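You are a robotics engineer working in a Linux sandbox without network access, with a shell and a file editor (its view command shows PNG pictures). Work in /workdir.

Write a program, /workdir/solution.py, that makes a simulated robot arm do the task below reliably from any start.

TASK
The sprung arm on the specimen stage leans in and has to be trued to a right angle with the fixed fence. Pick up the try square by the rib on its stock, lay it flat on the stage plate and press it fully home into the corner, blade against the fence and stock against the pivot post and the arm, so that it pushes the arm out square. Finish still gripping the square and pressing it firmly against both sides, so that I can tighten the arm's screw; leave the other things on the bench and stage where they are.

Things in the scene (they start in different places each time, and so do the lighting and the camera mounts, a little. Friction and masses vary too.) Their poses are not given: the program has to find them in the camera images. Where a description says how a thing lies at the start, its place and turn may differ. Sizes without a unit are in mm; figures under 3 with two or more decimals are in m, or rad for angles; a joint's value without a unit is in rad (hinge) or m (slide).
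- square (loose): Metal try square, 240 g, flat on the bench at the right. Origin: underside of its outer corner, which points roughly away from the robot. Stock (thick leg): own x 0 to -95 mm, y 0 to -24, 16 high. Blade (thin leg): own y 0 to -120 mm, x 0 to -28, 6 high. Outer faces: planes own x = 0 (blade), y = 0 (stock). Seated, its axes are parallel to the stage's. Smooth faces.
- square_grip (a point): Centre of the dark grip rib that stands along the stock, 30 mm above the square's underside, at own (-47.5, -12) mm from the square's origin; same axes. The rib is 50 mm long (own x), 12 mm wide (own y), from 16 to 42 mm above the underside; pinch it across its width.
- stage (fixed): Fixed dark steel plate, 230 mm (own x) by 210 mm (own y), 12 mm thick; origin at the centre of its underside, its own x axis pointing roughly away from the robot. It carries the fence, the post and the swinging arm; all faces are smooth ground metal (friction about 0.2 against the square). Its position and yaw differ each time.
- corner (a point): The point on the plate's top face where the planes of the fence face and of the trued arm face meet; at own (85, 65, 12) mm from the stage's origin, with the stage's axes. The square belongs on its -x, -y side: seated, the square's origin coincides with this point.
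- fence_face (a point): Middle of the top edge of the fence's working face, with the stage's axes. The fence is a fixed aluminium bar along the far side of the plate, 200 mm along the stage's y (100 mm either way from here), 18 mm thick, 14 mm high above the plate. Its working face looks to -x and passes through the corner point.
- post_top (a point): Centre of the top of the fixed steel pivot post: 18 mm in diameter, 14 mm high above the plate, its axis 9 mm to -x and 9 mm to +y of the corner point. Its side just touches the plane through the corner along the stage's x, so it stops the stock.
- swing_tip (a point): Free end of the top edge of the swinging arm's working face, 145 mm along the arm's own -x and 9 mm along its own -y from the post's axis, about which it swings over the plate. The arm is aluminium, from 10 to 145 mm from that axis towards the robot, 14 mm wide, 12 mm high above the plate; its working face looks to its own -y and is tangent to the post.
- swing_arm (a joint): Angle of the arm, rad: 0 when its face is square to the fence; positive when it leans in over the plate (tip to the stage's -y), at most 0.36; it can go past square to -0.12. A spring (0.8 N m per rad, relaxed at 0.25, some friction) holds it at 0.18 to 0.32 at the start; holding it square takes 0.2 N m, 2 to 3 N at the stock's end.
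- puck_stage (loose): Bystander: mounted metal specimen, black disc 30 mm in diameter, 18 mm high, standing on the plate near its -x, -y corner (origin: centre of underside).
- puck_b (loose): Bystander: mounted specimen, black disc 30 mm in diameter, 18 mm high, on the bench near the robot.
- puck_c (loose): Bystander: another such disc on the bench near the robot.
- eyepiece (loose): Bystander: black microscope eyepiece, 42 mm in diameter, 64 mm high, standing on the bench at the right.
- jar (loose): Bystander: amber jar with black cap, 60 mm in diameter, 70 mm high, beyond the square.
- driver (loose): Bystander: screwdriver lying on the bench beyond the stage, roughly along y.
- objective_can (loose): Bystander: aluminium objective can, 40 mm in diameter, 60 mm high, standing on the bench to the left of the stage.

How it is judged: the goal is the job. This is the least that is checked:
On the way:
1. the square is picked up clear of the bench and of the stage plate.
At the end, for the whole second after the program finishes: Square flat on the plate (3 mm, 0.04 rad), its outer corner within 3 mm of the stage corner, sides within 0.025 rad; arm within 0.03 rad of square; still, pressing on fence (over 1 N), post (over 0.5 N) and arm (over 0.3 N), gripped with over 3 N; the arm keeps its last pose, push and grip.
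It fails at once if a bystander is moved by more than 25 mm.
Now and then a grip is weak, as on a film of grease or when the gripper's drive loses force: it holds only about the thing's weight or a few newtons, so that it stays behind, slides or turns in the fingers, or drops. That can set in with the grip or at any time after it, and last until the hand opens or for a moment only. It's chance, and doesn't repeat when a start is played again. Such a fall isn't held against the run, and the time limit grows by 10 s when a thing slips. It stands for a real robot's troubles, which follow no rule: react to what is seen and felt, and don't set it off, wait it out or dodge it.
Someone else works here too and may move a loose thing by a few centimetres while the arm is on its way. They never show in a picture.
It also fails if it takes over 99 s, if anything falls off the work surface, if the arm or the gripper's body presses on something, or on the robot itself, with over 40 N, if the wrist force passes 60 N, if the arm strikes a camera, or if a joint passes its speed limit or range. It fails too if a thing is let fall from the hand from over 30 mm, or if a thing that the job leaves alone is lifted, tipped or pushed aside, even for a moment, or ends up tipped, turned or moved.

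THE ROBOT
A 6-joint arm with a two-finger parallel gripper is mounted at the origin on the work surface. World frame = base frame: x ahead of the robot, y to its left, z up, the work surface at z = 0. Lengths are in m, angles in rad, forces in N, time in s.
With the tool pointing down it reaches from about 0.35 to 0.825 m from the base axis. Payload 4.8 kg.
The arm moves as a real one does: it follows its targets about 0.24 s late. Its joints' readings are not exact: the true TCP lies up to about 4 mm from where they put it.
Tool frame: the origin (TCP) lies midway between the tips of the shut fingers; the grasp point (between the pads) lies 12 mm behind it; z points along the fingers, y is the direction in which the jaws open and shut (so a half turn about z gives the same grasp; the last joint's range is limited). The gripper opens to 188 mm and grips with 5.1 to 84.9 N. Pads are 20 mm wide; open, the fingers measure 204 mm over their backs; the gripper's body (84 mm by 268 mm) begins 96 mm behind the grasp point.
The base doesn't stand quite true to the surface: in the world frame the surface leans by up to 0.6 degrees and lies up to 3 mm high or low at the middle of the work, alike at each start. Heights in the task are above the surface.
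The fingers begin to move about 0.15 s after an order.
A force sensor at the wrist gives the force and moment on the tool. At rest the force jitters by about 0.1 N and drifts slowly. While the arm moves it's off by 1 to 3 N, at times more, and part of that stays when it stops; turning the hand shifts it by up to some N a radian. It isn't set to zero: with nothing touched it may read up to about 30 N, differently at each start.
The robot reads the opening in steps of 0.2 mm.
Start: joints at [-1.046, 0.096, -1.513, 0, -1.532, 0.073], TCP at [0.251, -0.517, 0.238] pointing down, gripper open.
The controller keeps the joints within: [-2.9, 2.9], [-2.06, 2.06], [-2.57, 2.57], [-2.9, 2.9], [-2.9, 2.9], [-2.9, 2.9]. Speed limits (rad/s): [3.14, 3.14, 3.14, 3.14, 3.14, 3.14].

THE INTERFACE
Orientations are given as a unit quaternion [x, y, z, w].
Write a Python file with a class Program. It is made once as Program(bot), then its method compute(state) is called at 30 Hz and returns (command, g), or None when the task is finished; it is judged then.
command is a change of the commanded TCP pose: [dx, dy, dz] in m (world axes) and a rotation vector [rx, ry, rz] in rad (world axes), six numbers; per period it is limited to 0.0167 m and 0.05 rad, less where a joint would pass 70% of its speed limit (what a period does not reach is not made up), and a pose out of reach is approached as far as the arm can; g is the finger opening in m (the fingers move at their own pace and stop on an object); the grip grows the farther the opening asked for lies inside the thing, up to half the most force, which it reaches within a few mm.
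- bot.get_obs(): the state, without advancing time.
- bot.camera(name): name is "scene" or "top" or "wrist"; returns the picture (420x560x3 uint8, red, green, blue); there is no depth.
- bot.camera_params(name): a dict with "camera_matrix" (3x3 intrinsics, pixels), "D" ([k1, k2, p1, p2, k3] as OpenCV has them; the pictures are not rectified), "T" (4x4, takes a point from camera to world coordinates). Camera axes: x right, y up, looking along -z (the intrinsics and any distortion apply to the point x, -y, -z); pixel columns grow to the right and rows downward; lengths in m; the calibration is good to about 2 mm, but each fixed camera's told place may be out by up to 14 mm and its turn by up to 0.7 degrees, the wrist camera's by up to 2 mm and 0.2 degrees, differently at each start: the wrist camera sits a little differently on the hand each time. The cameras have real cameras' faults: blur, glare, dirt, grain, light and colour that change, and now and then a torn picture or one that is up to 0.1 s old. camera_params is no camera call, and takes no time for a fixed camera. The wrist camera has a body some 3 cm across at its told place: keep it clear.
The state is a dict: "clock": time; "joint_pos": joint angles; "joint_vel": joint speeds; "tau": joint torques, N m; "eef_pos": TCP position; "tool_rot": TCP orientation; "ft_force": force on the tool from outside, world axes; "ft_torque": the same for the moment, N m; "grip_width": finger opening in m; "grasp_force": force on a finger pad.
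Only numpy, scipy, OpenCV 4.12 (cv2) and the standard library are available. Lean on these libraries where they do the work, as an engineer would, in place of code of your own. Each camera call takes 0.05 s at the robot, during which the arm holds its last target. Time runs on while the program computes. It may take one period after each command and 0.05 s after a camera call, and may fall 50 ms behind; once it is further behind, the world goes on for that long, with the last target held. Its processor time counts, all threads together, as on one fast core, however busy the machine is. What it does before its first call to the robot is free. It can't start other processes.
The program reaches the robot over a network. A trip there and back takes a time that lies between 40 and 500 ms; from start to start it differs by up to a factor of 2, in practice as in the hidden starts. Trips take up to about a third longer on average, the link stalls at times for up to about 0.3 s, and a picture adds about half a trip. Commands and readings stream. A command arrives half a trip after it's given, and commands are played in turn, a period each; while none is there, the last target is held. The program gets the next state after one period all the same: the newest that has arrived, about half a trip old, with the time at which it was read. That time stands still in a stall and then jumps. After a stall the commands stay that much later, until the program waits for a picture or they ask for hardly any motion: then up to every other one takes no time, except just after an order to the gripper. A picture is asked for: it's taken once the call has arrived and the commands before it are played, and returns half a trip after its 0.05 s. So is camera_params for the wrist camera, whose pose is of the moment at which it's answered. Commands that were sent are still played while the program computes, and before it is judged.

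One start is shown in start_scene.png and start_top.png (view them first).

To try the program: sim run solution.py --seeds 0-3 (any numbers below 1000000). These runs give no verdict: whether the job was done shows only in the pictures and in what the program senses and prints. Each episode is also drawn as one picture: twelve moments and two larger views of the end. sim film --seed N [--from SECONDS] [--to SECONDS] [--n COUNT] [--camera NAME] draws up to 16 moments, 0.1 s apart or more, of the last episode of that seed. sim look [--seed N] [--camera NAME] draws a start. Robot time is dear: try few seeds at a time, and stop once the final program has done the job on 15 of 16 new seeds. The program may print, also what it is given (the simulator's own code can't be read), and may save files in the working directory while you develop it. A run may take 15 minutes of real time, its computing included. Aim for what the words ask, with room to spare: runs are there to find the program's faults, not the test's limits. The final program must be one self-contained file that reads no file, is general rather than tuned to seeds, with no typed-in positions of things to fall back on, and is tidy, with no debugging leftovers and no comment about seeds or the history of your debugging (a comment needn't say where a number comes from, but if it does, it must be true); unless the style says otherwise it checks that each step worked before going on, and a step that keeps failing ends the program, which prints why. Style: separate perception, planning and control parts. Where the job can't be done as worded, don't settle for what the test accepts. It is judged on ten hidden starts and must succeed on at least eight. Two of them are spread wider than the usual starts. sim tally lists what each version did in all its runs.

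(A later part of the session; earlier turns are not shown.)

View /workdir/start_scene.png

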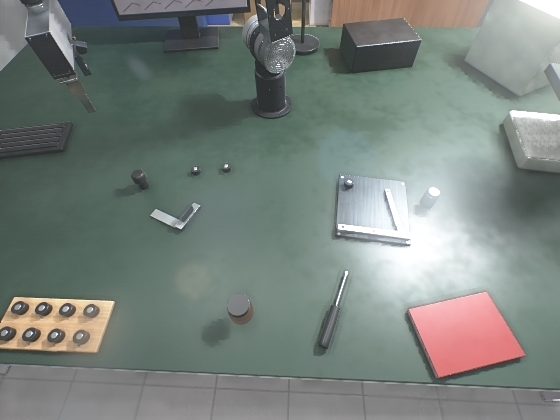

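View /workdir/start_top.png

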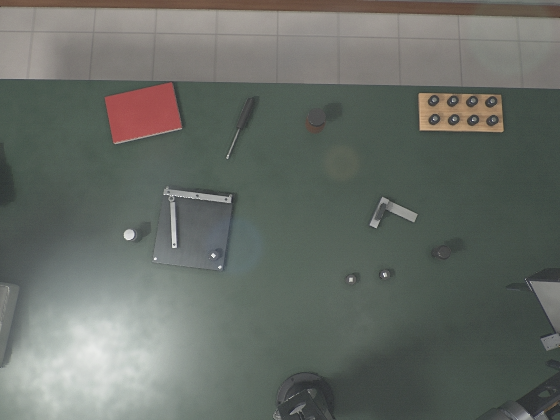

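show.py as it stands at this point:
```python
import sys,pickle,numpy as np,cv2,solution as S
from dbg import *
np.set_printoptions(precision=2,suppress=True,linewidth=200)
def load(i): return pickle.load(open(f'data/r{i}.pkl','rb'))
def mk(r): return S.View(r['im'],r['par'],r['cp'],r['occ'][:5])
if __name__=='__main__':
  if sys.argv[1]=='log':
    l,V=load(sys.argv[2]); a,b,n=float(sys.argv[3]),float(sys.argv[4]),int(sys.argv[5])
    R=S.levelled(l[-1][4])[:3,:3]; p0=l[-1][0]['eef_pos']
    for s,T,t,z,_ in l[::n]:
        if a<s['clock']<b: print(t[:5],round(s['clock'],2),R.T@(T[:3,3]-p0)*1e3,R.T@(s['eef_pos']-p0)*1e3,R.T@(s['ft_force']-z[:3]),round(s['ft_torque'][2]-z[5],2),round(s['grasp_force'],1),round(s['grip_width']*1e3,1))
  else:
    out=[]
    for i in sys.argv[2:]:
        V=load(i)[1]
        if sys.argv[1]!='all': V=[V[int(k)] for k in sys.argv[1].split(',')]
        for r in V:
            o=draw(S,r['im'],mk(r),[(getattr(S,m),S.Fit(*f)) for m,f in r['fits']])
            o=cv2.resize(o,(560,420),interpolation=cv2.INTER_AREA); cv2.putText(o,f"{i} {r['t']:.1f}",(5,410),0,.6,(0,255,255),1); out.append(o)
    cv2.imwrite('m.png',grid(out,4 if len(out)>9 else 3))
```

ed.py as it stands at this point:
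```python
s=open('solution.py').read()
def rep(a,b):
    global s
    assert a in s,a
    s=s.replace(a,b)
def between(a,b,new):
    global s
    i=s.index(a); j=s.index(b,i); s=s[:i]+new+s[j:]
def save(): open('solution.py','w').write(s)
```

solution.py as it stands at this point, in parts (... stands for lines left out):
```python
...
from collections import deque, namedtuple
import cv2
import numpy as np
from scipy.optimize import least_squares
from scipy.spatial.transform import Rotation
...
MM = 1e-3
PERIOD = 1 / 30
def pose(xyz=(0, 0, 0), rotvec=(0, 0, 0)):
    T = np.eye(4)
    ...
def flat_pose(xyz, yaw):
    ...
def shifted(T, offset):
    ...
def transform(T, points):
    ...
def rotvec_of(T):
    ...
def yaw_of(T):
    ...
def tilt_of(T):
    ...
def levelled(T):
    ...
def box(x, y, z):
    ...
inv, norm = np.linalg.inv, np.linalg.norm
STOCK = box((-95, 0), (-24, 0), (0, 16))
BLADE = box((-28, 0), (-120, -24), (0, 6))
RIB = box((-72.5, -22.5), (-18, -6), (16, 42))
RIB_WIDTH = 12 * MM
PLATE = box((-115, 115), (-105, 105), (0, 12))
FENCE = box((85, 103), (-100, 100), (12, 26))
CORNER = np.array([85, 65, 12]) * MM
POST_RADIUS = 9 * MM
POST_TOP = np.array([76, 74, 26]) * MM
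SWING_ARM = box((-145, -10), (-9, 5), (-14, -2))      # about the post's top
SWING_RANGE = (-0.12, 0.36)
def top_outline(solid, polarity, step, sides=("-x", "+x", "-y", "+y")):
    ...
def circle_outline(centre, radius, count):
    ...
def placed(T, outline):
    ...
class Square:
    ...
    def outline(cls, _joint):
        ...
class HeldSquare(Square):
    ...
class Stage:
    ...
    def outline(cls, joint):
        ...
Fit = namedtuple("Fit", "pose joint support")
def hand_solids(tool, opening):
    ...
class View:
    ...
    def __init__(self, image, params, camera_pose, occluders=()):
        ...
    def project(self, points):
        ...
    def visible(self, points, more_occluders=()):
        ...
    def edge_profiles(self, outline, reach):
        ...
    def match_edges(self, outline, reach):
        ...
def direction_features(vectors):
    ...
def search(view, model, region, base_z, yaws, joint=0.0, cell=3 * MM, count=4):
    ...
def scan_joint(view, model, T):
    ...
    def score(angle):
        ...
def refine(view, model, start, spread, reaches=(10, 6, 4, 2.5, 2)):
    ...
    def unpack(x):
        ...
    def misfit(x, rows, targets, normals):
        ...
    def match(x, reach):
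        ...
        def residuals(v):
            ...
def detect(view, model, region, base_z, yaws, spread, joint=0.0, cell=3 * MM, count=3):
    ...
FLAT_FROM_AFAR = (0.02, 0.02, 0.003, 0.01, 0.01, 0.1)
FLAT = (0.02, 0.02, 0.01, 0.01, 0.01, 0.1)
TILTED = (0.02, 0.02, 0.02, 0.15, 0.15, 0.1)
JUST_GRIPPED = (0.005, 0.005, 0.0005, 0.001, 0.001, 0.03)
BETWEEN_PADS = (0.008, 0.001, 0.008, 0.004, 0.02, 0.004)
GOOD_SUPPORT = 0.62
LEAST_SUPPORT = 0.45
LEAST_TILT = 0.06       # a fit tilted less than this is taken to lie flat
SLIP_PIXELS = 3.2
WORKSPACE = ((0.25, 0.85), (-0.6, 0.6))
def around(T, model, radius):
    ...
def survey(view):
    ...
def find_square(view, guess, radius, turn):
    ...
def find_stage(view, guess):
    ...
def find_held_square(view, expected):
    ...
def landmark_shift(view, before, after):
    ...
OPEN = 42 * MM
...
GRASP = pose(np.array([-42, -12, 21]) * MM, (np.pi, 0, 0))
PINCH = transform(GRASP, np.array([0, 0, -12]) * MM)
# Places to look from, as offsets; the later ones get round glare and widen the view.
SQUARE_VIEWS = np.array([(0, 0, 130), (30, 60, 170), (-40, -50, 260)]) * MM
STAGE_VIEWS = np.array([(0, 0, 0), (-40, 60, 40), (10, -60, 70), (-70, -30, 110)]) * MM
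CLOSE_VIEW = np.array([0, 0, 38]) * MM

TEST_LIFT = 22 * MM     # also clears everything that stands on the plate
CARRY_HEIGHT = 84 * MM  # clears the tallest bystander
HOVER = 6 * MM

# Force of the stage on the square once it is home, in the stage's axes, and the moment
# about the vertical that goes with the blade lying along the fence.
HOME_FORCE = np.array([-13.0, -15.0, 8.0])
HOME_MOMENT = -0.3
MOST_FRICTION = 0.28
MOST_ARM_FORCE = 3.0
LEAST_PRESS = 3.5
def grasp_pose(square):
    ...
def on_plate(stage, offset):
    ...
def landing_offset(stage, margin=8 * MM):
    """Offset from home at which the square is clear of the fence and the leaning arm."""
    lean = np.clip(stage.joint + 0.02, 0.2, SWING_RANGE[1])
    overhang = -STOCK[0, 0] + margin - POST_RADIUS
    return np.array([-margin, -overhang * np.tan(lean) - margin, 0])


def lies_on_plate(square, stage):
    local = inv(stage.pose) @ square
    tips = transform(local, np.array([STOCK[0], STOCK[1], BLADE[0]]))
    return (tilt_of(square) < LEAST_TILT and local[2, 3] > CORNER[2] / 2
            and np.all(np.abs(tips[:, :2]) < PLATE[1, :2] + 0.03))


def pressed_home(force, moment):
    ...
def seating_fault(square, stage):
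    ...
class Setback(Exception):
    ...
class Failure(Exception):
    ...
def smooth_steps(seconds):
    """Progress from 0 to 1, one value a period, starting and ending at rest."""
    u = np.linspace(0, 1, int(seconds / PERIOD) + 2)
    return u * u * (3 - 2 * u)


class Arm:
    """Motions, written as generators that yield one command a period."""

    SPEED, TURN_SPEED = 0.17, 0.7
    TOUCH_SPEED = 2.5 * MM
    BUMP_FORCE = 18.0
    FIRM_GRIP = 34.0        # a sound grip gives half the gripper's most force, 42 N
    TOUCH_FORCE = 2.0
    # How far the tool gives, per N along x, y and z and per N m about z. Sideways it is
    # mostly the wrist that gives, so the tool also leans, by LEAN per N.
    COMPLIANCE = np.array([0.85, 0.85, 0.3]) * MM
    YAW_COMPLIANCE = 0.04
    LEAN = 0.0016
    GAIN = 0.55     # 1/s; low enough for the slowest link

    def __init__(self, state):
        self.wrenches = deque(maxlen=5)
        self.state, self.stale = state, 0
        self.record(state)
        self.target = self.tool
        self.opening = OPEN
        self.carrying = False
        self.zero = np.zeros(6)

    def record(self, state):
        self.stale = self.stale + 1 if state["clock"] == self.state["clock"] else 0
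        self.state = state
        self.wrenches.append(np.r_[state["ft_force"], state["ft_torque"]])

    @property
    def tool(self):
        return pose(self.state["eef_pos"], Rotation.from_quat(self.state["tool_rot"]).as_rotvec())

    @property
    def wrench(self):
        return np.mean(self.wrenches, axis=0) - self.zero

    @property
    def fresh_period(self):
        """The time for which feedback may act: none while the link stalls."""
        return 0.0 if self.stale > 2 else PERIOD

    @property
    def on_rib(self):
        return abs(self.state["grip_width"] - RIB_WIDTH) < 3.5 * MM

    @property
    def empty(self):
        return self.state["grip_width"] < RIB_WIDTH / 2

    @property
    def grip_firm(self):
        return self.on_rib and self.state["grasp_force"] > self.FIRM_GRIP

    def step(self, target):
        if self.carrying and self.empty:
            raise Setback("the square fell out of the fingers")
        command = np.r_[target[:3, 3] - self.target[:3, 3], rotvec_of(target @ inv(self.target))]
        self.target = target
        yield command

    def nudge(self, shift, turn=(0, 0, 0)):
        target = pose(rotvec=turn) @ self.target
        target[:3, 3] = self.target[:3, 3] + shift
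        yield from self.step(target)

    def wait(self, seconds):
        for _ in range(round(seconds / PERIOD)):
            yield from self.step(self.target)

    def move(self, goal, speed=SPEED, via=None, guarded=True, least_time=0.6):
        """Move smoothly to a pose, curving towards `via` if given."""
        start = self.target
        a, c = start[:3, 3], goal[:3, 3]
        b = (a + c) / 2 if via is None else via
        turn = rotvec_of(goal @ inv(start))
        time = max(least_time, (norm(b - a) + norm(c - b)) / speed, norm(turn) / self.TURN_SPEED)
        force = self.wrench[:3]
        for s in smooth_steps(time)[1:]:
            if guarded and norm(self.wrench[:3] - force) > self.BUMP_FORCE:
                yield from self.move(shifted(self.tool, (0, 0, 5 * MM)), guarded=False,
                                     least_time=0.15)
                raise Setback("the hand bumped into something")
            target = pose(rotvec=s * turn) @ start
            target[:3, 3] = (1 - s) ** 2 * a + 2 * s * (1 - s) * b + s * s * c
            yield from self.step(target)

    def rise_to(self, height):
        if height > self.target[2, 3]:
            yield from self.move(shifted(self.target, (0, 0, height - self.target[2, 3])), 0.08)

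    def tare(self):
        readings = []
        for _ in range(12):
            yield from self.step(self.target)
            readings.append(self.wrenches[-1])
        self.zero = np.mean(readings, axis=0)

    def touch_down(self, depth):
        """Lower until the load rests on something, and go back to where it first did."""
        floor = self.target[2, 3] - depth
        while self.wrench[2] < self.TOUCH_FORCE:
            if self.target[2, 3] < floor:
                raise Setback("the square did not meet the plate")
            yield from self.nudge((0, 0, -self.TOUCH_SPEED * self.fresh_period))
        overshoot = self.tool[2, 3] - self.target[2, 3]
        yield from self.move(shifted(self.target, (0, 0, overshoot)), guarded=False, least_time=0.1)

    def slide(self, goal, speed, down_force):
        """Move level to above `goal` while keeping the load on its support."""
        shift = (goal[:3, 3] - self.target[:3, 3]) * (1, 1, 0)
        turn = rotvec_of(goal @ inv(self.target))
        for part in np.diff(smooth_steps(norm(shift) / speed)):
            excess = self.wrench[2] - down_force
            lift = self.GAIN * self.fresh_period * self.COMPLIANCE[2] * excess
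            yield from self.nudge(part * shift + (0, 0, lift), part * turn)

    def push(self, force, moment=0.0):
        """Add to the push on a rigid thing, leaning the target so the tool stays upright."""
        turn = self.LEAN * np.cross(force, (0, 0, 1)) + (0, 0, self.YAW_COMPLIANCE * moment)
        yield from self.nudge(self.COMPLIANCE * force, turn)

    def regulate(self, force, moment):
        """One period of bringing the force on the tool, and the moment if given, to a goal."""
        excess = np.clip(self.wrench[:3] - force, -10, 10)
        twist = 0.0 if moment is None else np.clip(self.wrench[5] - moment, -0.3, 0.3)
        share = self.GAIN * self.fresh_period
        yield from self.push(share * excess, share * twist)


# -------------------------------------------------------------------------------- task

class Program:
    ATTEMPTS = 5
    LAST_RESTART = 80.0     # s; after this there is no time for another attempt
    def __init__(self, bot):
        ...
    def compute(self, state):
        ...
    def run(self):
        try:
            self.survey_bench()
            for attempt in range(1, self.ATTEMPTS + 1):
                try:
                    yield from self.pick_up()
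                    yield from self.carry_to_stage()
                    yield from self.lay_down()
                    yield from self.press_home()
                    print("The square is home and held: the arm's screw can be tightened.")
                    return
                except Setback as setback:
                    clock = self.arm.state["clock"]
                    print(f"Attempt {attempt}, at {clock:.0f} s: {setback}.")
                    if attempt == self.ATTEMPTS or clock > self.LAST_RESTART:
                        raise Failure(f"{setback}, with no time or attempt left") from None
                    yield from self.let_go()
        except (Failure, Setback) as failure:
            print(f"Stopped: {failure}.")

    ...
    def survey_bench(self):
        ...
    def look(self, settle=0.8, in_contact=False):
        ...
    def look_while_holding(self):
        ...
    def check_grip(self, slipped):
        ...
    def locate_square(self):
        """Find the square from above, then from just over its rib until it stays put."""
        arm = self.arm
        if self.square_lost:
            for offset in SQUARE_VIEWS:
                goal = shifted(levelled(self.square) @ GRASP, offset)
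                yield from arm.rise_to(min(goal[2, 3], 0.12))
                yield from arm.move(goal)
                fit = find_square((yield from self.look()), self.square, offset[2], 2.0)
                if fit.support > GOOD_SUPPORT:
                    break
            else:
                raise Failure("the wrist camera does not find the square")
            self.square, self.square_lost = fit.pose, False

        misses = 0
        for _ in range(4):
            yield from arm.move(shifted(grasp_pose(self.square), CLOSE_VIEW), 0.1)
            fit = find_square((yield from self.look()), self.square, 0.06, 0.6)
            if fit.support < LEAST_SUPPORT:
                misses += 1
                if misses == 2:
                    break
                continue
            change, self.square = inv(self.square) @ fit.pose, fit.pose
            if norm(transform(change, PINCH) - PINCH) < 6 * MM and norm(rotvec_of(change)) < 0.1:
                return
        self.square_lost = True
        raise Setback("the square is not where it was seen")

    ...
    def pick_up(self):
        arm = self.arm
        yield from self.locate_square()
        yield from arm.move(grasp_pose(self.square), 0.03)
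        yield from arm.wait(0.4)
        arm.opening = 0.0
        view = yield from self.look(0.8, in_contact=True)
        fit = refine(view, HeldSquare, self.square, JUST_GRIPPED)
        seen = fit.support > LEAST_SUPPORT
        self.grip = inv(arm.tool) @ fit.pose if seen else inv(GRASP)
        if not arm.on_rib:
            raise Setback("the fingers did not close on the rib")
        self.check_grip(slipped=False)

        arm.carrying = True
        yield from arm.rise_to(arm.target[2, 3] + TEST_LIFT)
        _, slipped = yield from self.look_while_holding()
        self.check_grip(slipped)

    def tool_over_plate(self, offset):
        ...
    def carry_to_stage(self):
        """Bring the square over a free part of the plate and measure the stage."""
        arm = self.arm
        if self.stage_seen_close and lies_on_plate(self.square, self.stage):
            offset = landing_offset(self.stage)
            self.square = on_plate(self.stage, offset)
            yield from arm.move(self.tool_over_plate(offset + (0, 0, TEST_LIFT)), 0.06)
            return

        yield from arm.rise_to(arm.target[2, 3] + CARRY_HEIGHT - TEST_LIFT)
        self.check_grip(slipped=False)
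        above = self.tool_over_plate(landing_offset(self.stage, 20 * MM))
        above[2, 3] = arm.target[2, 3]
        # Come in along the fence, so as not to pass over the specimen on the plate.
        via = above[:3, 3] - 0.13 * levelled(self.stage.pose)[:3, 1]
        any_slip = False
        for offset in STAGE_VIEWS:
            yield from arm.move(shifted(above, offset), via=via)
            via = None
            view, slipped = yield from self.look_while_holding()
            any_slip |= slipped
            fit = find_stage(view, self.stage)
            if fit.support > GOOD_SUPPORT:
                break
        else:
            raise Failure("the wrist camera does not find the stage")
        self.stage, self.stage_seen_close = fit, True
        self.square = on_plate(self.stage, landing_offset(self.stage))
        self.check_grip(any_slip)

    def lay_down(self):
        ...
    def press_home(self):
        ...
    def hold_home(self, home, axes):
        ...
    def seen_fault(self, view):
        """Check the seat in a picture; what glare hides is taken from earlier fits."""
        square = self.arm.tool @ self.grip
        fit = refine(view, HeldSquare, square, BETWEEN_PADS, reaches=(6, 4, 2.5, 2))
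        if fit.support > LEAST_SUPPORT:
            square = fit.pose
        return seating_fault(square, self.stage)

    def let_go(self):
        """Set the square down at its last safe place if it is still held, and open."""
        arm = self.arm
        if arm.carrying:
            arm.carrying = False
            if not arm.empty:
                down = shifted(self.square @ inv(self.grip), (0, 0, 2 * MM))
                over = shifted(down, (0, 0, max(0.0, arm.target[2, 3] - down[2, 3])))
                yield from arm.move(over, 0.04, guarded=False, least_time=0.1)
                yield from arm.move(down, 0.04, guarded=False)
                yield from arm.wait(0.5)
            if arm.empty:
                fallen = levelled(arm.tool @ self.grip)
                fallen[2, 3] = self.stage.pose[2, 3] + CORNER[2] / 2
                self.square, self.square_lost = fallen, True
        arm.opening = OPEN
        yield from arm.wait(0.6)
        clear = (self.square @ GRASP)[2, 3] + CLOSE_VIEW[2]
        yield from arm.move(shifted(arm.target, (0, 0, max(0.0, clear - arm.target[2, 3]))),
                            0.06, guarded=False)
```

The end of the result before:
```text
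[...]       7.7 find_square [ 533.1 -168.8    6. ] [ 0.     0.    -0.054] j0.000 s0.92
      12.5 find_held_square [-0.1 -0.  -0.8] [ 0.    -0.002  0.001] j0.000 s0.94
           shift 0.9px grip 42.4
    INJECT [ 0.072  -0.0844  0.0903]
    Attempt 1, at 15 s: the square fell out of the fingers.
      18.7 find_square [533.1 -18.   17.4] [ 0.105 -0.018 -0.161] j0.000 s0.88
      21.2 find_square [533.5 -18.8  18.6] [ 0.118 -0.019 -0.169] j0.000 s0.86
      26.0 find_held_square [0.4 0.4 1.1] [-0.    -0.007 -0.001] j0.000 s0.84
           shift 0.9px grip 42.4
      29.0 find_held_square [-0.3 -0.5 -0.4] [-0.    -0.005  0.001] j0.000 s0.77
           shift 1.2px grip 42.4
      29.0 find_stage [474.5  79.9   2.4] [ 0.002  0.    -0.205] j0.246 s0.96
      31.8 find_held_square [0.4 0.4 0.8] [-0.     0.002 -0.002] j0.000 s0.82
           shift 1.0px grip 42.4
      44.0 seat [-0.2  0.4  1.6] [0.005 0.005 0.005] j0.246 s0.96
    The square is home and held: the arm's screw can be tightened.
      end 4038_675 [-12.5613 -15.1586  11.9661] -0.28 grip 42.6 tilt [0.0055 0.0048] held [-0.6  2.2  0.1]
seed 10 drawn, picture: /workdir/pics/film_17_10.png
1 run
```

```bash
cd /workdir; (cat solution.py hook.py; echo YDROP=0.010; cat inj.py) > dev.py; sim run dev.py --seeds 11
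cat > inj2.py <<'E'
def _inj(s,r):
    if r is None: return r
    if s.tag=='let_go': s.over=True
    if s.tag in('press_home','hold_home') and not hasattr(s,'over'): return r[0],0.01195
    return r
Program.inject=_inj
Arm.FIRM_GRIP=-1
E
cat solution.py hook.py inj2.py > dev.py; sim run dev.py --seeds 14;  python3 show.py log 3964_885 23 40 12
```

```text
seed 11: ran (50.56 s, 2.27 s of it while the program computed)
  peaks (forces smoothed over 0.04 s; joint_speed as a share of its limit): {'wrist_N': 24.29, 'joint_speed': 0.36}
  printed:
      0.0 top stage [449.2 214.8  -0.4] [-0.     0.    -0.277] j0.206 s0.92
      0.0 top sq [ 471.8 -297.     0.1] [-0.003  0.     0.916] j0.000 s0.83
      5.7 find_square [ 487.8 -296.    10.2] [0.    0.    0.913] j0.000 s0.97
      8.1 find_square [ 487.  -295.6    8.2] [0.    0.    0.911] j0.000 s0.88
      13.1 find_held_square [-0.3 -0.3 -1.6] [ 0.    -0.001  0.001] j0.000 s0.91
           shift 1.2px grip 42.4
    INJECT [0.0646 0.01   0.0923]
    Attempt 1, at 18 s: the square fell out of the fingers.
      21.4 find_square [496.1 214.2  14.7] [ 0.    0.   -0.07] j0.000 s0.93
      23.9 find_square [496.3 214.3  14.1] [ 0.     0.    -0.072] j0.000 s0.86
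      28.8 find_held_square [-0.1  0.  -0.7] [ 0.     0.01  -0.001] j0.000 s0.83
           shift 0.7px grip 42.4
      32.3 find_held_square [-0.2 -0.2 -0.7] [-0.     0.007  0.   ] j0.000 s0.83
           shift 0.5px grip 42.4
      32.3 find_stage [465.3 217.2   2. ] [-0.002 -0.001 -0.281] j0.209 s0.94
      35.2 find_held_square [0.2 0.3 0.3] [-0.     0.01  -0.001] j0.000 s0.83
           shift 0.8px grip 42.4
      48.0 seat [-0.3  0.2  2.4] [-0.001  0.01   0.002] j0.209 s0.92
    The square is home and held: the arm's screw can be tightened.
      end 3690_737 [-13.0311 -15.1891  11.9361] -0.29 grip 42.5 tilt [-0.0004  0.0055] held [-0.3 -0.6  0. ]
seed 11 drawn, picture: /workdir/pics/film_18_11.png
1 run
seed 14: ran (33.5 s, 2.24 s of it while the program computed)
  peaks (forces smoothed over 0.04 s; joint_speed as a share of its limit): {'wrist_N': 20.67, 'joint_speed': 0.15}
  printed:
      0.0 top stage [585.4 213.4  -0.1] [0.    0.    0.226] j0.263 s0.91
      0.0 top sq [646.1 -87.9   0.1] [-0.004 -0.001 -0.118] j0.000 s0.84
      6.2 find_square [649.3 -99.1   6.1] [ 0.     0.    -0.125] j0.000 s0.93
      8.7 find_square [649.2 -99.3   5.9] [ 0.     0.    -0.126] j0.000 s0.93
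      13.6 find_held_square [-0.1  0.1 -0.6] [0.001 0.003 0.   ] j0.000 s0.90
           shift 0.9px grip 42.4
      17.5 find_held_square [-0.1  0.  -0.4] [ 0.001 -0.002  0.002] j0.000 s0.86
           shift 0.6px grip 42.4
      17.5 find_stage [590.5 202.3   4. ] [-0.003 -0.001  0.219] j0.266 s0.95
      20.1 find_held_square [-0.2  0.2 -0.1] [0.    0.    0.002] j0.000 s0.88
           shift 0.6px grip 42.4
      31.0 seat [-0.2  0.   2.6] [ 0.01   0.008 -0.009] j0.266 s0.93
    The square is home and held: the arm's screw can be tightened.
      end 3964_885 [-13.4222 -15.1521   8.7143] -0.18 grip 11.2 tilt [0.0012 0.0029] held [-0.2 -0.1  0. ]
seed 14 drawn, picture: /workdir/pics/film_19_14.png
1 run
lay_d 23.24 [ -8.36 -34.19   1.63] [ -8.37 -34.17   2.8 ] [ 0.19 -0.18 -0.38] -0.01 42.4 11.8
lay_d 23.63 [ -8.36 -34.19   0.63] [ -8.22 -34.15   2.09] [-0.    0.26  1.18] -0.01 42.4 11.8
press 24.06 [ -8.26 -33.72   1.86] [ -8.1  -34.1    1.83] [0.22 0.69 6.28] 0.0 42.4 11.8
press 24.46 [ -7.06 -27.81   1.79] [ -8.11 -34.06   1.75] [0.37 0.06 7.45] -0.01 4.0 12.0
press 24.84 [ -5.08 -18.03   1.79] [ -8.86 -31.07  -0.04] [ 0.32 -1.9   6.88] -0.01 3.2 12.0
press 25.26 [-3.06 -8.09  1.59] [ -7.64 -19.8    0.02] [ 0.2  -1.09  0.45] 0.04 4.2 12.0
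press 25.65 [-1.77 -1.72  1.06] [-4.21 -9.88  1.01] [-0.78 -1.82 -0.09] 0.11 4.7 12.0
press 26.05 [-1.62  0.4   0.83] [-2.21 -3.23  1.07] [-0.57 -2.68 -0.17] 0.15 6.2 12.0
press 26.46 [-1.62  5.75  0.83] [-1.71 -1.51  0.81] [-1.14 -3.76 -0.18] 0.09 5.3 12.0
press 26.86 [-1.37  7.93  0.83] [-1.48 -0.77  0.96] [-2.16 -9.21  0.5 ] 0.01 7.4 12.0
press 27.24 [2.66 7.93 0.83] [-1.47 -0.1   0.89] [ -2.66 -11.81   0.68] -0.06 9.7 12.2
press 27.66 [6.09 7.93 0.83] [-0.55 -0.03  0.58] [ -3.07 -12.71   0.77] -0.08 10.5 12.2
hold_ 28.06 [6.25 7.96 0.8 ] [ 0.04 -0.    0.3 ] [ -9.43 -14.54   5.21] -0.09 10.4 12.2
hold_ 28.46 [6.83 8.04 0.62] [0.04 0.01 0.12] [-10.76 -14.74   5.7 ] -0.09 10.3 12.2
hold_ 28.86 [7.25 8.12 0.5 ] [0.02 0.01 0.06] [-11.78 -14.88   6.87] -0.09 10.3 12.2
hold_ 29.26 [7.4  8.13 0.46] [ 0.02 -0.02  0.03] [-12.89 -15.02   8.34] -0.12 10.4 12.2
hold_ 29.6 [7.36 8.1  0.49] [ 0.02 -0.01  0.01] [-13.46 -15.35   8.75] -0.13 10.5 12.2
hold_ 30.06 [7.28 8.07 0.53] [0.   0.   0.01] [-13.26 -15.22   8.72] -0.15 10.8 12.2
hold_ 30.44 [7.28 8.07 0.53] [ 0.   -0.02  0.  ] [-13.74 -15.16   8.72] -0.18 10.9 12.2
hold_ 31.17 [7.22 8.05 0.56] [ 0.01 -0.02 -0.01] [-13.37 -15.36   9.06] -0.17 11.0 12.2
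hold_ 31.58 [7.13 8.01 0.61] [-0.01 -0.   -0.  ] [-13.45 -15.14   8.79] -0.18 11.1 12.2
hold_ 31.98 [7.13 8.01 0.61] [0. 0. 0.] [-13.59 -14.93   8.64] -0.19 11.2 12.2
```

```bash
cd /workdir; python3 - <<'E'
from ed import *
rep('''    def rise_to(self, height):
        if height > self.target[2, 3]:
            yield from self.move(shifted(self.target, (0, 0, height - self.target[2, 3])), 0.08)
''','''    def rise(self, distance, speed=0.08, guarded=True):
        if distance > 0:
            yield from self.move(shifted(self.target, (0, 0, distance)), speed, guarded=guarded)
''')
rep("arm.rise_to(min(goal[2, 3], 0.12))","arm.rise(min(goal[2, 3], SAFE_HEIGHT) - arm.target[2, 3])")
rep("arm.rise_to(arm.target[2, 3] + TEST_LIFT)","arm.rise(TEST_LIFT, 0.02)")
rep("arm.rise_to(arm.target[2, 3] + CARRY_HEIGHT - TEST_LIFT)","arm.rise(CARRY_HEIGHT - TEST_LIFT)")
rep('''        yield from arm.move(shifted(arm.target, (0, 0, max(0.0, clear - arm.target[2, 3]))),
                            0.06, guarded=False)
''','''        yield from arm.rise(clear - arm.target[2, 3], 0.05, guarded=False)
''')
rep("HOVER = 6 * MM","SAFE_HEIGHT = 0.12      # for the empty hand\nHOVER = 6 * MM")
rep('''        # Come in along the fence, so as not to pass over the specimen on the plate.
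        via = above[:3, 3] - 0.13 * levelled(self.stage.pose)[:3, 1]
''','''        via = entry_point(self.stage, arm.target, above)
''')
rep('''def lies_on_plate(''','''def entry_point(stage, start, goal):
    """A point that bends the way in along the fence, away from the specimen on the plate."""
    lead = min(0.13, norm(goal[:3, 3] - start[:3, 3]) / 2)
    return goal[:3, 3] - lead * levelled(stage.pose)[:3, 1]


def lies_on_plate(''')
rep('''                    print("The square is home and held: the arm's screw can be tightened.")
''','''                    self.report()
''')
rep('''    # Looking
''','''    def report(self):
        x, y, z = np.abs(levelled(self.stage.pose)[:3, :3].T @ self.arm.wrench[:3])
        print(f"The square is home: pushed {x:.1f} N to the fence, {y:.1f} N to the post and arm "
              f"and {z:.1f} N to the plate, gripped with {self.arm.state['grasp_force']:.0f} N. "
              "The arm's screw can be tightened.")

    # Looking
''')
rep("LAST_RESTART = 80.0","LAST_RESTART = 78.0")
rep('''        """Check the seat in a picture; what glare hides is taken from earlier fits."""''','''        """Check the seat in a picture, or by the hand's pose where glare hides the square."""''')
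save()
E
python3 -m pyflakes solution.py; awk 'length>100' solution.py; sed -n '/^# Standard deviations/,$p' solution.py
```

```text
    fall = -cv2.merge([cv2.Sobel(plan, -1, 1, 0, scale=1 / 8), cv2.Sobel(plan, -1, 0, 1, scale=1 / 8)])
# Standard deviations of a pose before a fit: shift, then turn, in the model's axes.
FLAT_FROM_AFAR = (0.02, 0.02, 0.003, 0.01, 0.01, 0.1)
FLAT = (0.02, 0.02, 0.01, 0.01, 0.01, 0.1)
TILTED = (0.02, 0.02, 0.02, 0.15, 0.15, 0.1)
JUST_GRIPPED = (0.005, 0.005, 0.0005, 0.001, 0.001, 0.03)
BETWEEN_PADS = (0.008, 0.001, 0.008, 0.004, 0.02, 0.004)

GOOD_SUPPORT = 0.62
LEAST_SUPPORT = 0.45
LEAST_TILT = 0.06       # a fit tilted less than this is taken to lie flat
SLIP_PIXELS = 3.2
WORKSPACE = ((0.25, 0.85), (-0.6, 0.6))


def around(T, model, radius):
    return [(c - radius, c + radius) for c in transform(T, model.centre)[:2]]


def survey(view):
    """Rough poses of the stage and of the square beside it, from a fixed camera."""
    stage = detect(view, Stage, WORKSPACE, 0, np.arange(-0.8, 0.81, 0.04), FLAT_FROM_AFAR,
                   joint=0.25, cell=3.5 * MM)[0]
    right_of_stage = (WORKSPACE[0], (WORKSPACE[1][0], max(stage.pose[1, 3] - 0.12, -0.3)))
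    square = detect(view, Square, right_of_stage, 0, np.arange(-1.8, 1.81, 0.07),
                    FLAT_FROM_AFAR, count=4)[0]
    return stage, square


def find_square(view, guess, radius, turn):
    """The square, flat or propped on something, within `radius` and `turn` of a guess."""
    yaws = yaw_of(guess) + np.arange(-turn, turn, 0.06)
    fit = detect(view, Square, around(guess, Square, radius), guess[2, 3], yaws, TILTED,
                 cell=2.5 * MM, count=4)[0]
    flat = refine(view, Square, levelled(fit.pose), FLAT)
    if tilt_of(fit.pose) < LEAST_TILT or flat.support > fit.support - 0.03:
        return flat._replace(pose=levelled(flat.pose))
    return fit


def find_stage(view, guess):
    yaws = yaw_of(guess.pose) + np.arange(-0.1, 0.11, 0.025)
    return detect(view, Stage, around(guess.pose, Stage, 0.05), guess.pose[2, 3], yaws, FLAT,
                  joint=guess.joint, cell=2 * MM)[0]


def find_held_square(view, expected):
    """The square between the pads, where it can slide and turn only in their plane."""
    fit = refine(view, HeldSquare, expected, BETWEEN_PADS, reaches=(6, 4, 2.5, 2))
    if fit.support < GOOD_SUPPORT:
        for drop, pitch in ((0, 0.2), (0, -0.2), (0.012, 0), (0.012, 0.25), (0.012, -0.25)):
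            start = expected @ pose(PINCH - (0, 0, drop), (0, pitch, 0)) @ pose(-PINCH)
            other = refine(view, HeldSquare, start, BETWEEN_PADS)
            if other.support > fit.support + 0.15:
                fit = other
    return fit


def landmark_shift(view, before, after):
    """Pixels by which the square's corners lie apart in the picture between two poses."""
    a, b = (view.project(transform(T, HeldSquare.landmarks)) for T in (before, after))
    return norm(a - b, axis=1).max()


# ---------------------------------------------------------------------------- planning

OPEN = 42 * MM
# The tool in the square's frame: near its centre of mass, fingertips 5 mm above the stock.
GRASP = pose(np.array([-42, -12, 21]) * MM, (np.pi, 0, 0))
PINCH = transform(GRASP, np.array([0, 0, -12]) * MM)

# Places to look from, as offsets; the later ones get round glare and widen the view.
SQUARE_VIEWS = np.array([(0, 0, 130), (30, 60, 170), (-40, -50, 260)]) * MM
STAGE_VIEWS = np.array([(0, 0, 0), (-40, 60, 40), (10, -60, 70), (-70, -30, 110)]) * MM
CLOSE_VIEW = np.array([0, 0, 38]) * MM

TEST_LIFT = 22 * MM     # also clears everything that stands on the plate
CARRY_HEIGHT = 84 * MM  # clears the tallest bystander
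SAFE_HEIGHT = 0.12      # for the empty hand
HOVER = 6 * MM

# Force of the stage on the square once it is home, in the stage's axes, and the moment
# about the vertical that goes with the blade lying along the fence.
HOME_FORCE = np.array([-13.0, -15.0, 8.0])
HOME_MOMENT = -0.3
MOST_FRICTION = 0.28
MOST_ARM_FORCE = 3.0
LEAST_PRESS = 3.5


def grasp_pose(square):
    tool = square @ GRASP
    bearing = np.arctan2(tool[1, 3], tool[0, 3])
    if not 0.3 < norm(tool[:2, 3]) < 0.83 or abs(bearing - yaw_of(square)) > 2.7:
        raise Failure("the square lies where the hand cannot reach its rib")
    return tool


def on_plate(stage, offset):
    """Pose of the square at an offset from home, in the stage's axes."""
    return levelled(stage.pose) @ pose(CORNER + offset)


def landing_offset(stage, margin=8 * MM):
    """Offset from home at which the square is clear of the fence and the leaning arm."""
    lean = np.clip(stage.joint + 0.02, 0.2, SWING_RANGE[1])
    overhang = -STOCK[0, 0] + margin - POST_RADIUS
    return np.array([-margin, -overhang * np.tan(lean) - margin, 0])


def entry_point(stage, start, goal):
    """A point that bends the way in along the fence, away from the specimen on the plate."""
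    lead = min(0.13, norm(goal[:3, 3] - start[:3, 3]) / 2)
    return goal[:3, 3] - lead * levelled(stage.pose)[:3, 1]


def lies_on_plate(square, stage):
    local = inv(stage.pose) @ square
    tips = transform(local, np.array([STOCK[0], STOCK[1], BLADE[0]]))
    return (tilt_of(square) < LEAST_TILT and local[2, 3] > CORNER[2] / 2
            and np.all(np.abs(tips[:, :2]) < PLATE[1, :2] + 0.03))


def pressed_home(force, moment):
    """Whether plate, fence and post all bear load, whatever friction and the arm take."""
    along_x, along_y, down = -force[0], -force[1], force[2]
    on_fence = along_x - MOST_FRICTION * (along_y + down)
    on_post = along_y - MOST_FRICTION * (along_x + down) - MOST_ARM_FORCE
    return min(on_fence, on_post, down) > LEAST_PRESS and abs(moment - HOME_MOMENT) < 0.18


def seating_fault(square, stage):
    """What is wrong with the seat of the square, or None."""
    error = inv(stage.pose @ pose(CORNER)) @ square
    if norm(error[:2, 3]) > 2.5 * MM:
        return f"the square stands {norm(error[:2, 3]) / MM:.1f} mm off the corner"
    if abs(yaw_of(error)) > 0.018:
        return f"the square is turned {yaw_of(error):.3f} rad from the fence"
    if tilt_of(error) > 0.04:
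        return f"the square is tilted {tilt_of(error):.3f} rad from the plate"
    return None


# ----------------------------------------------------------------------------- control

class Setback(Exception):
    """A step went wrong in a way that a fresh grip may cure."""


class Failure(Exception):
    """The job cannot go on."""


def smooth_steps(seconds):
    """Progress from 0 to 1, one value a period, starting and ending at rest."""
    u = np.linspace(0, 1, int(seconds / PERIOD) + 2)
    return u * u * (3 - 2 * u)


class Arm:
    """Motions, written as generators that yield one command a period."""

    SPEED, TURN_SPEED = 0.17, 0.7
    TOUCH_SPEED = 2.5 * MM
    BUMP_FORCE = 18.0
    FIRM_GRIP = 34.0        # a sound grip gives half the gripper's most force, 42 N
    TOUCH_FORCE = 2.0
    # How far the tool gives, per N along x, y and z and per N m about z. Sideways it is
    # mostly the wrist that gives, so the tool also leans, by LEAN per N.
    COMPLIANCE = np.array([0.85, 0.85, 0.3]) * MM
    YAW_COMPLIANCE = 0.04
    LEAN = 0.0016
    GAIN = 0.55     # 1/s; low enough for the slowest link

    def __init__(self, state):
        self.wrenches = deque(maxlen=5)
        self.state, self.stale = state, 0
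        self.record(state)
        self.target = self.tool
        self.opening = OPEN
        self.carrying = False
        self.zero = np.zeros(6)

    def record(self, state):
        self.stale = self.stale + 1 if state["clock"] == self.state["clock"] else 0
        self.state = state
        self.wrenches.append(np.r_[state["ft_force"], state["ft_torque"]])

    @property
    def tool(self):
        return pose(self.state["eef_pos"], Rotation.from_quat(self.state["tool_rot"]).as_rotvec())

    @property
    def wrench(self):
        return np.mean(self.wrenches, axis=0) - self.zero

    @property
    def fresh_period(self):
        """The time for which feedback may act: none while the link stalls."""
        return 0.0 if self.stale > 2 else PERIOD

    @property
    def on_rib(self):
        return abs(self.state["grip_width"] - RIB_WIDTH) < 3.5 * MM

    @property
    def empty(self):
        return self.state["grip_width"] < RIB_WIDTH / 2

    @property
    def grip_firm(self):
        return self.on_rib and self.state["grasp_force"] > self.FIRM_GRIP

    def step(self, target):
        if self.carrying and self.empty:
            raise Setback("the square fell out of the fingers")
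        command = np.r_[target[:3, 3] - self.target[:3, 3], rotvec_of(target @ inv(self.target))]
        self.target = target
        yield command

    def nudge(self, shift, turn=(0, 0, 0)):
        target = pose(rotvec=turn) @ self.target
        target[:3, 3] = self.target[:3, 3] + shift
        yield from self.step(target)

    def wait(self, seconds):
        for _ in range(round(seconds / PERIOD)):
            yield from self.step(self.target)

    def move(self, goal, speed=SPEED, via=None, guarded=True, least_time=0.6):
        """Move smoothly to a pose, curving towards `via` if given."""
        start = self.target
        a, c = start[:3, 3], goal[:3, 3]
        b = (a + c) / 2 if via is None else via
        turn = rotvec_of(goal @ inv(start))
        time = max(least_time, (norm(b - a) + norm(c - b)) / speed, norm(turn) / self.TURN_SPEED)
        force = self.wrench[:3]
        for s in smooth_steps(time)[1:]:
            if guarded and norm(self.wrench[:3] - force) > self.BUMP_FORCE:
                yield from self.move(shifted(self.tool, (0, 0, 5 * MM)), guarded=False,
                                     least_time=0.15)
                raise Setback("the hand bumped into something")
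            target = pose(rotvec=s * turn) @ start
            target[:3, 3] = (1 - s) ** 2 * a + 2 * s * (1 - s) * b + s * s * c
            yield from self.step(target)

    def rise(self, distance, speed=0.08, guarded=True):
        if distance > 0:
            yield from self.move(shifted(self.target, (0, 0, distance)), speed, guarded=guarded)

    def tare(self):
        readings = []
        for _ in range(12):
            yield from self.step(self.target)
            readings.append(self.wrenches[-1])
        self.zero = np.mean(readings, axis=0)

    def touch_down(self, depth):
        """Lower until the load rests on something, and go back to where it first did."""
        floor = self.target[2, 3] - depth
        while self.wrench[2] < self.TOUCH_FORCE:
            if self.target[2, 3] < floor:
                raise Setback("the square did not meet the plate")
            yield from self.nudge((0, 0, -self.TOUCH_SPEED * self.fresh_period))
        overshoot = self.tool[2, 3] - self.target[2, 3]
        yield from self.move(shifted(self.target, (0, 0, overshoot)), guarded=False, least_time=0.1)

    def slide(self, goal, speed, down_force):
        """Move level to above `goal` while keeping the load on its support."""
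        shift = (goal[:3, 3] - self.target[:3, 3]) * (1, 1, 0)
        turn = rotvec_of(goal @ inv(self.target))
        for part in np.diff(smooth_steps(norm(shift) / speed)):
            excess = self.wrench[2] - down_force
            lift = self.GAIN * self.fresh_period * self.COMPLIANCE[2] * excess
            yield from self.nudge(part * shift + (0, 0, lift), part * turn)

    def push(self, force, moment=0.0):
        """Add to the push on a rigid thing, leaning the target so the tool stays upright."""
        turn = self.LEAN * np.cross(force, (0, 0, 1)) + (0, 0, self.YAW_COMPLIANCE * moment)
        yield from self.nudge(self.COMPLIANCE * force, turn)

    def regulate(self, force, moment):
        """One period of bringing the force on the tool, and the moment if given, to a goal."""
        excess = np.clip(self.wrench[:3] - force, -10, 10)
        twist = 0.0 if moment is None else np.clip(self.wrench[5] - moment, -0.3, 0.3)
        share = self.GAIN * self.fresh_period
        yield from self.push(share * excess, share * twist)


# -------------------------------------------------------------------------------- task

class Program:
    ATTEMPTS = 5
    LAST_RESTART = 78.0     # s; after this there is no time for another attempt

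    def __init__(self, bot):
        self.bot = bot
        self.arm = Arm(bot.get_obs())
        self.wrist_params = self.hand_eye = None
        self.stage = None           # latest fit of the stage
        self.stage_seen_close = False
        self.square = None          # where the square lies, or can be set down
        self.square_lost = True     # it has to be searched for from high up
        self.grip = None            # pose of the square in the tool's frame
        self.steps = self.run()

    def compute(self, state):
        self.arm.record(state)
        command = next(self.steps, None)
        return None if command is None else (command, self.arm.opening)

    def run(self):
        try:
            self.survey_bench()
            for attempt in range(1, self.ATTEMPTS + 1):
                try:
                    yield from self.pick_up()
                    yield from self.carry_to_stage()
                    yield from self.lay_down()
                    yield from self.press_home()
                    self.report()
                    return
                except Setback as setback:
                    clock = self.arm.state["clock"]
                    print(f"Attempt {attempt}, at {clock:.0f} s: {setback}.")
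                    if attempt == self.ATTEMPTS or clock > self.LAST_RESTART:
                        raise Failure(f"{setback}, with no time or attempt left") from None
                    yield from self.let_go()
        except (Failure, Setback) as failure:
            print(f"Stopped: {failure}.")

    def report(self):
        x, y, z = np.abs(levelled(self.stage.pose)[:3, :3].T @ self.arm.wrench[:3])
        print(f"The square is home: pushed {x:.1f} N to the fence, {y:.1f} N to the post and arm "
              f"and {z:.1f} N to the plate, gripped with {self.arm.state['grasp_force']:.0f} N. "
              "The arm's screw can be tightened.")

    # Looking

    def survey_bench(self):
        stages, squares = [], []
        for name in ("top", "top", "scene", "scene"):
            params = self.bot.camera_params(name)
            stage, square = survey(View(self.bot.camera(name), params, params["T"]))
            stages.append(stage)
            squares.append(square)
            stage, square = (max(fits, key=lambda f: f.support) for fits in (stages, squares))
            if min(stage.support, square.support) > GOOD_SUPPORT:
                break
        for model, fit in ((Stage, stage), (Square, square)):
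            if fit.support < LEAST_SUPPORT:
                raise Failure(f"the {model.name} is not to be seen on the bench")
        self.stage, self.square = stage, levelled(square.pose)

    def look(self, settle=0.8, in_contact=False):
        """A wrist picture, taken once the arm has come to rest."""
        arm = self.arm
        yield from arm.wait(settle)
        image = self.bot.camera("wrist")
        if self.wrist_params is None:
            self.wrist_params = self.bot.camera_params("wrist")
        arm.record(self.bot.get_obs())
        tool = arm.tool
        if self.hand_eye is None:
            self.hand_eye = inv(tool) @ self.wrist_params["T"]
        if not in_contact:
            arm.target = tool
        return View(image, self.wrist_params, tool @ self.hand_eye,
                    hand_solids(tool, arm.state["grip_width"]))

    def look_while_holding(self):
        """A wrist picture with the square masked, and whether the square has slipped."""
        for settle in (0.8, 0.1):
            view = yield from self.look(settle)
            expected = self.arm.tool @ self.grip
            fit = find_held_square(view, expected)
            slipped = (fit.support > LEAST_SUPPORT
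                       and landmark_shift(view, expected, fit.pose) > SLIP_PIXELS)
            if fit.support > LEAST_SUPPORT and not slipped:
                break
        if slipped:
            self.grip = self.grip @ pose(transform(inv(expected) @ fit.pose, PINCH) - PINCH)
        view.occluders += [(fit.pose if slipped else expected, s) for s in Square.solids]
        return view, slipped

    def check_grip(self, slipped):
        if slipped:
            raise Setback("the square slipped in the fingers")
        if not self.arm.grip_firm:
            raise Setback("the grip has gone weak")

    def locate_square(self):
        """Find the square from above, then from just over its rib until it stays put."""
        arm = self.arm
        if self.square_lost:
            for offset in SQUARE_VIEWS:
                goal = shifted(levelled(self.square) @ GRASP, offset)
                yield from arm.rise(min(goal[2, 3], SAFE_HEIGHT) - arm.target[2, 3])
                yield from arm.move(goal)
                fit = find_square((yield from self.look()), self.square, offset[2], 2.0)
                if fit.support > GOOD_SUPPORT:
                    break
            else:
                raise Failure("the wrist camera does not find the square")
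            self.square, self.square_lost = fit.pose, False

        misses = 0
        for _ in range(4):
            yield from arm.move(shifted(grasp_pose(self.square), CLOSE_VIEW), 0.1)
            fit = find_square((yield from self.look()), self.square, 0.06, 0.6)
            if fit.support < LEAST_SUPPORT:
                misses += 1
                if misses == 2:
                    break
                continue
            change, self.square = inv(self.square) @ fit.pose, fit.pose
            if norm(transform(change, PINCH) - PINCH) < 6 * MM and norm(rotvec_of(change)) < 0.1:
                return
        self.square_lost = True
        raise Setback("the square is not where it was seen")

    # The steps of the job

    def pick_up(self):
        arm = self.arm
        yield from self.locate_square()
        yield from arm.move(grasp_pose(self.square), 0.03)
        yield from arm.wait(0.4)
        arm.opening = 0.0
        view = yield from self.look(0.8, in_contact=True)
        fit = refine(view, HeldSquare, self.square, JUST_GRIPPED)
        seen = fit.support > LEAST_SUPPORT
        self.grip = inv(arm.tool) @ fit.pose if seen else inv(GRASP)
        if not arm.on_rib:
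            raise Setback("the fingers did not close on the rib")
        self.check_grip(slipped=False)

        arm.carrying = True
        yield from arm.rise(TEST_LIFT, 0.02)
        _, slipped = yield from self.look_while_holding()
        self.check_grip(slipped)

    def tool_over_plate(self, offset):
        return on_plate(self.stage, offset) @ inv(self.grip)

    def carry_to_stage(self):
        """Bring the square over a free part of the plate and measure the stage."""
        arm = self.arm
        if self.stage_seen_close and lies_on_plate(self.square, self.stage):
            offset = landing_offset(self.stage)
            self.square = on_plate(self.stage, offset)
            yield from arm.move(self.tool_over_plate(offset + (0, 0, TEST_LIFT)), 0.06)
            return

        yield from arm.rise(CARRY_HEIGHT - TEST_LIFT)
        self.check_grip(slipped=False)
        above = self.tool_over_plate(landing_offset(self.stage, 20 * MM))
        above[2, 3] = arm.target[2, 3]
        via = entry_point(self.stage, arm.target, above)
        any_slip = False
        for offset in STAGE_VIEWS:
            yield from arm.move(shifted(above, offset), via=via)
            via = None
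            view, slipped = yield from self.look_while_holding()
            any_slip |= slipped
            fit = find_stage(view, self.stage)
            if fit.support > GOOD_SUPPORT:
                break
        else:
            raise Failure("the wrist camera does not find the stage")
        self.stage, self.stage_seen_close = fit, True
        self.square = on_plate(self.stage, landing_offset(self.stage))
        self.check_grip(any_slip)

    def lay_down(self):
        arm = self.arm
        hover = self.tool_over_plate(landing_offset(self.stage) + (0, 0, HOVER))
        yield from arm.move(hover, 0.06, via=shifted(hover, (0, 0, TEST_LIFT))[:3, 3])
        view, slipped = yield from self.look_while_holding()
        self.check_grip(slipped)
        fit = refine(view, Stage, self.stage.pose, FLAT)
        if fit.support > GOOD_SUPPORT:
            self.stage = fit._replace(joint=self.stage.joint)
        yield from arm.tare()
        yield from arm.touch_down(HOVER + 8 * MM)

    def press_home(self):
        arm = self.arm
        axes = levelled(self.stage.pose)[:3, :3]
        home = self.tool_over_plate(np.zeros(3))
        home[2, 3] = arm.target[2, 3]

        # The post comes first, while the blade does not yet rub on the fence.
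        yield from arm.slide(shifted(home, -1.5 * MM * axes[:, 0]), 0.018, HOME_FORCE[2])
        for axis in (1, 0):
            for part in np.diff(smooth_steps(0.9)):
                yield from arm.push(-0.7 * part * HOME_FORCE[axis] * axes[:, axis])
        yield from arm.wait(0.3)
        for _ in range(2):
            yield from self.hold_home(home, axes)
            view = yield from self.look(0.2, in_contact=True)
            fault = self.seen_fault(view)
            if fault is None:
                yield from self.hold_home(home, axes)
                return
        raise Setback(fault)

    def hold_home(self, home, axes):
        """Regulate the push into the corner until it holds by itself."""
        arm = self.arm
        steady = weak = 0.0
        for _ in range(round(12 / PERIOD)):
            force, moment = axes.T @ arm.wrench[:3], arm.wrench[5]
            past = axes.T @ (arm.tool[:3, 3] - home[:3, 3])
            if max(past[:2]) > 7 * MM or past[2] < -4 * MM:
                raise Setback("the fingers slide on the rib")
            weak = 0.0 if arm.grip_firm else weak + arm.fresh_period
            if weak > 0.4:
                raise Setback("the grip has gone weak")
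            good = pressed_home(force, moment) and past[2] < 1.2 * MM and not weak
            steady = steady + arm.fresh_period if good else 0.0
            if steady > 1.0:
                return
            if steady > 0.6:
                yield from arm.wait(PERIOD)
            else:
                on_fence = force[0] < HOME_FORCE[0] / 2
                yield from arm.regulate(axes @ HOME_FORCE, HOME_MOMENT if on_fence else None)
        raise Setback(f"the push into the corner does not settle ({np.round(force, 1)} N)")

    def seen_fault(self, view):
        """Check the seat in a picture, or by the hand's pose where glare hides the square."""
        square = self.arm.tool @ self.grip
        fit = refine(view, HeldSquare, square, BETWEEN_PADS, reaches=(6, 4, 2.5, 2))
        if fit.support > LEAST_SUPPORT:
            square = fit.pose
        return seating_fault(square, self.stage)

    def let_go(self):
        """Set the square down at its last safe place if it is still held, and open."""
        arm = self.arm
        if arm.carrying:
            arm.carrying = False
            if not arm.empty:
                down = shifted(self.square @ inv(self.grip), (0, 0, 2 * MM))
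                over = shifted(down, (0, 0, max(0.0, arm.target[2, 3] - down[2, 3])))
                yield from arm.move(over, 0.04, guarded=False, least_time=0.1)
                yield from arm.move(down, 0.04, guarded=False)
                yield from arm.wait(0.5)
            if arm.empty:
                fallen = levelled(arm.tool @ self.grip)
                fallen[2, 3] = self.stage.pose[2, 3] + CORNER[2] / 2
                self.square, self.square_lost = fallen, True
        arm.opening = OPEN
        yield from arm.wait(0.6)
        clear = (self.square @ GRASP)[2, 3] + CLOSE_VIEW[2]
        yield from arm.rise(clear - arm.target[2, 3], 0.05, guarded=False)
```

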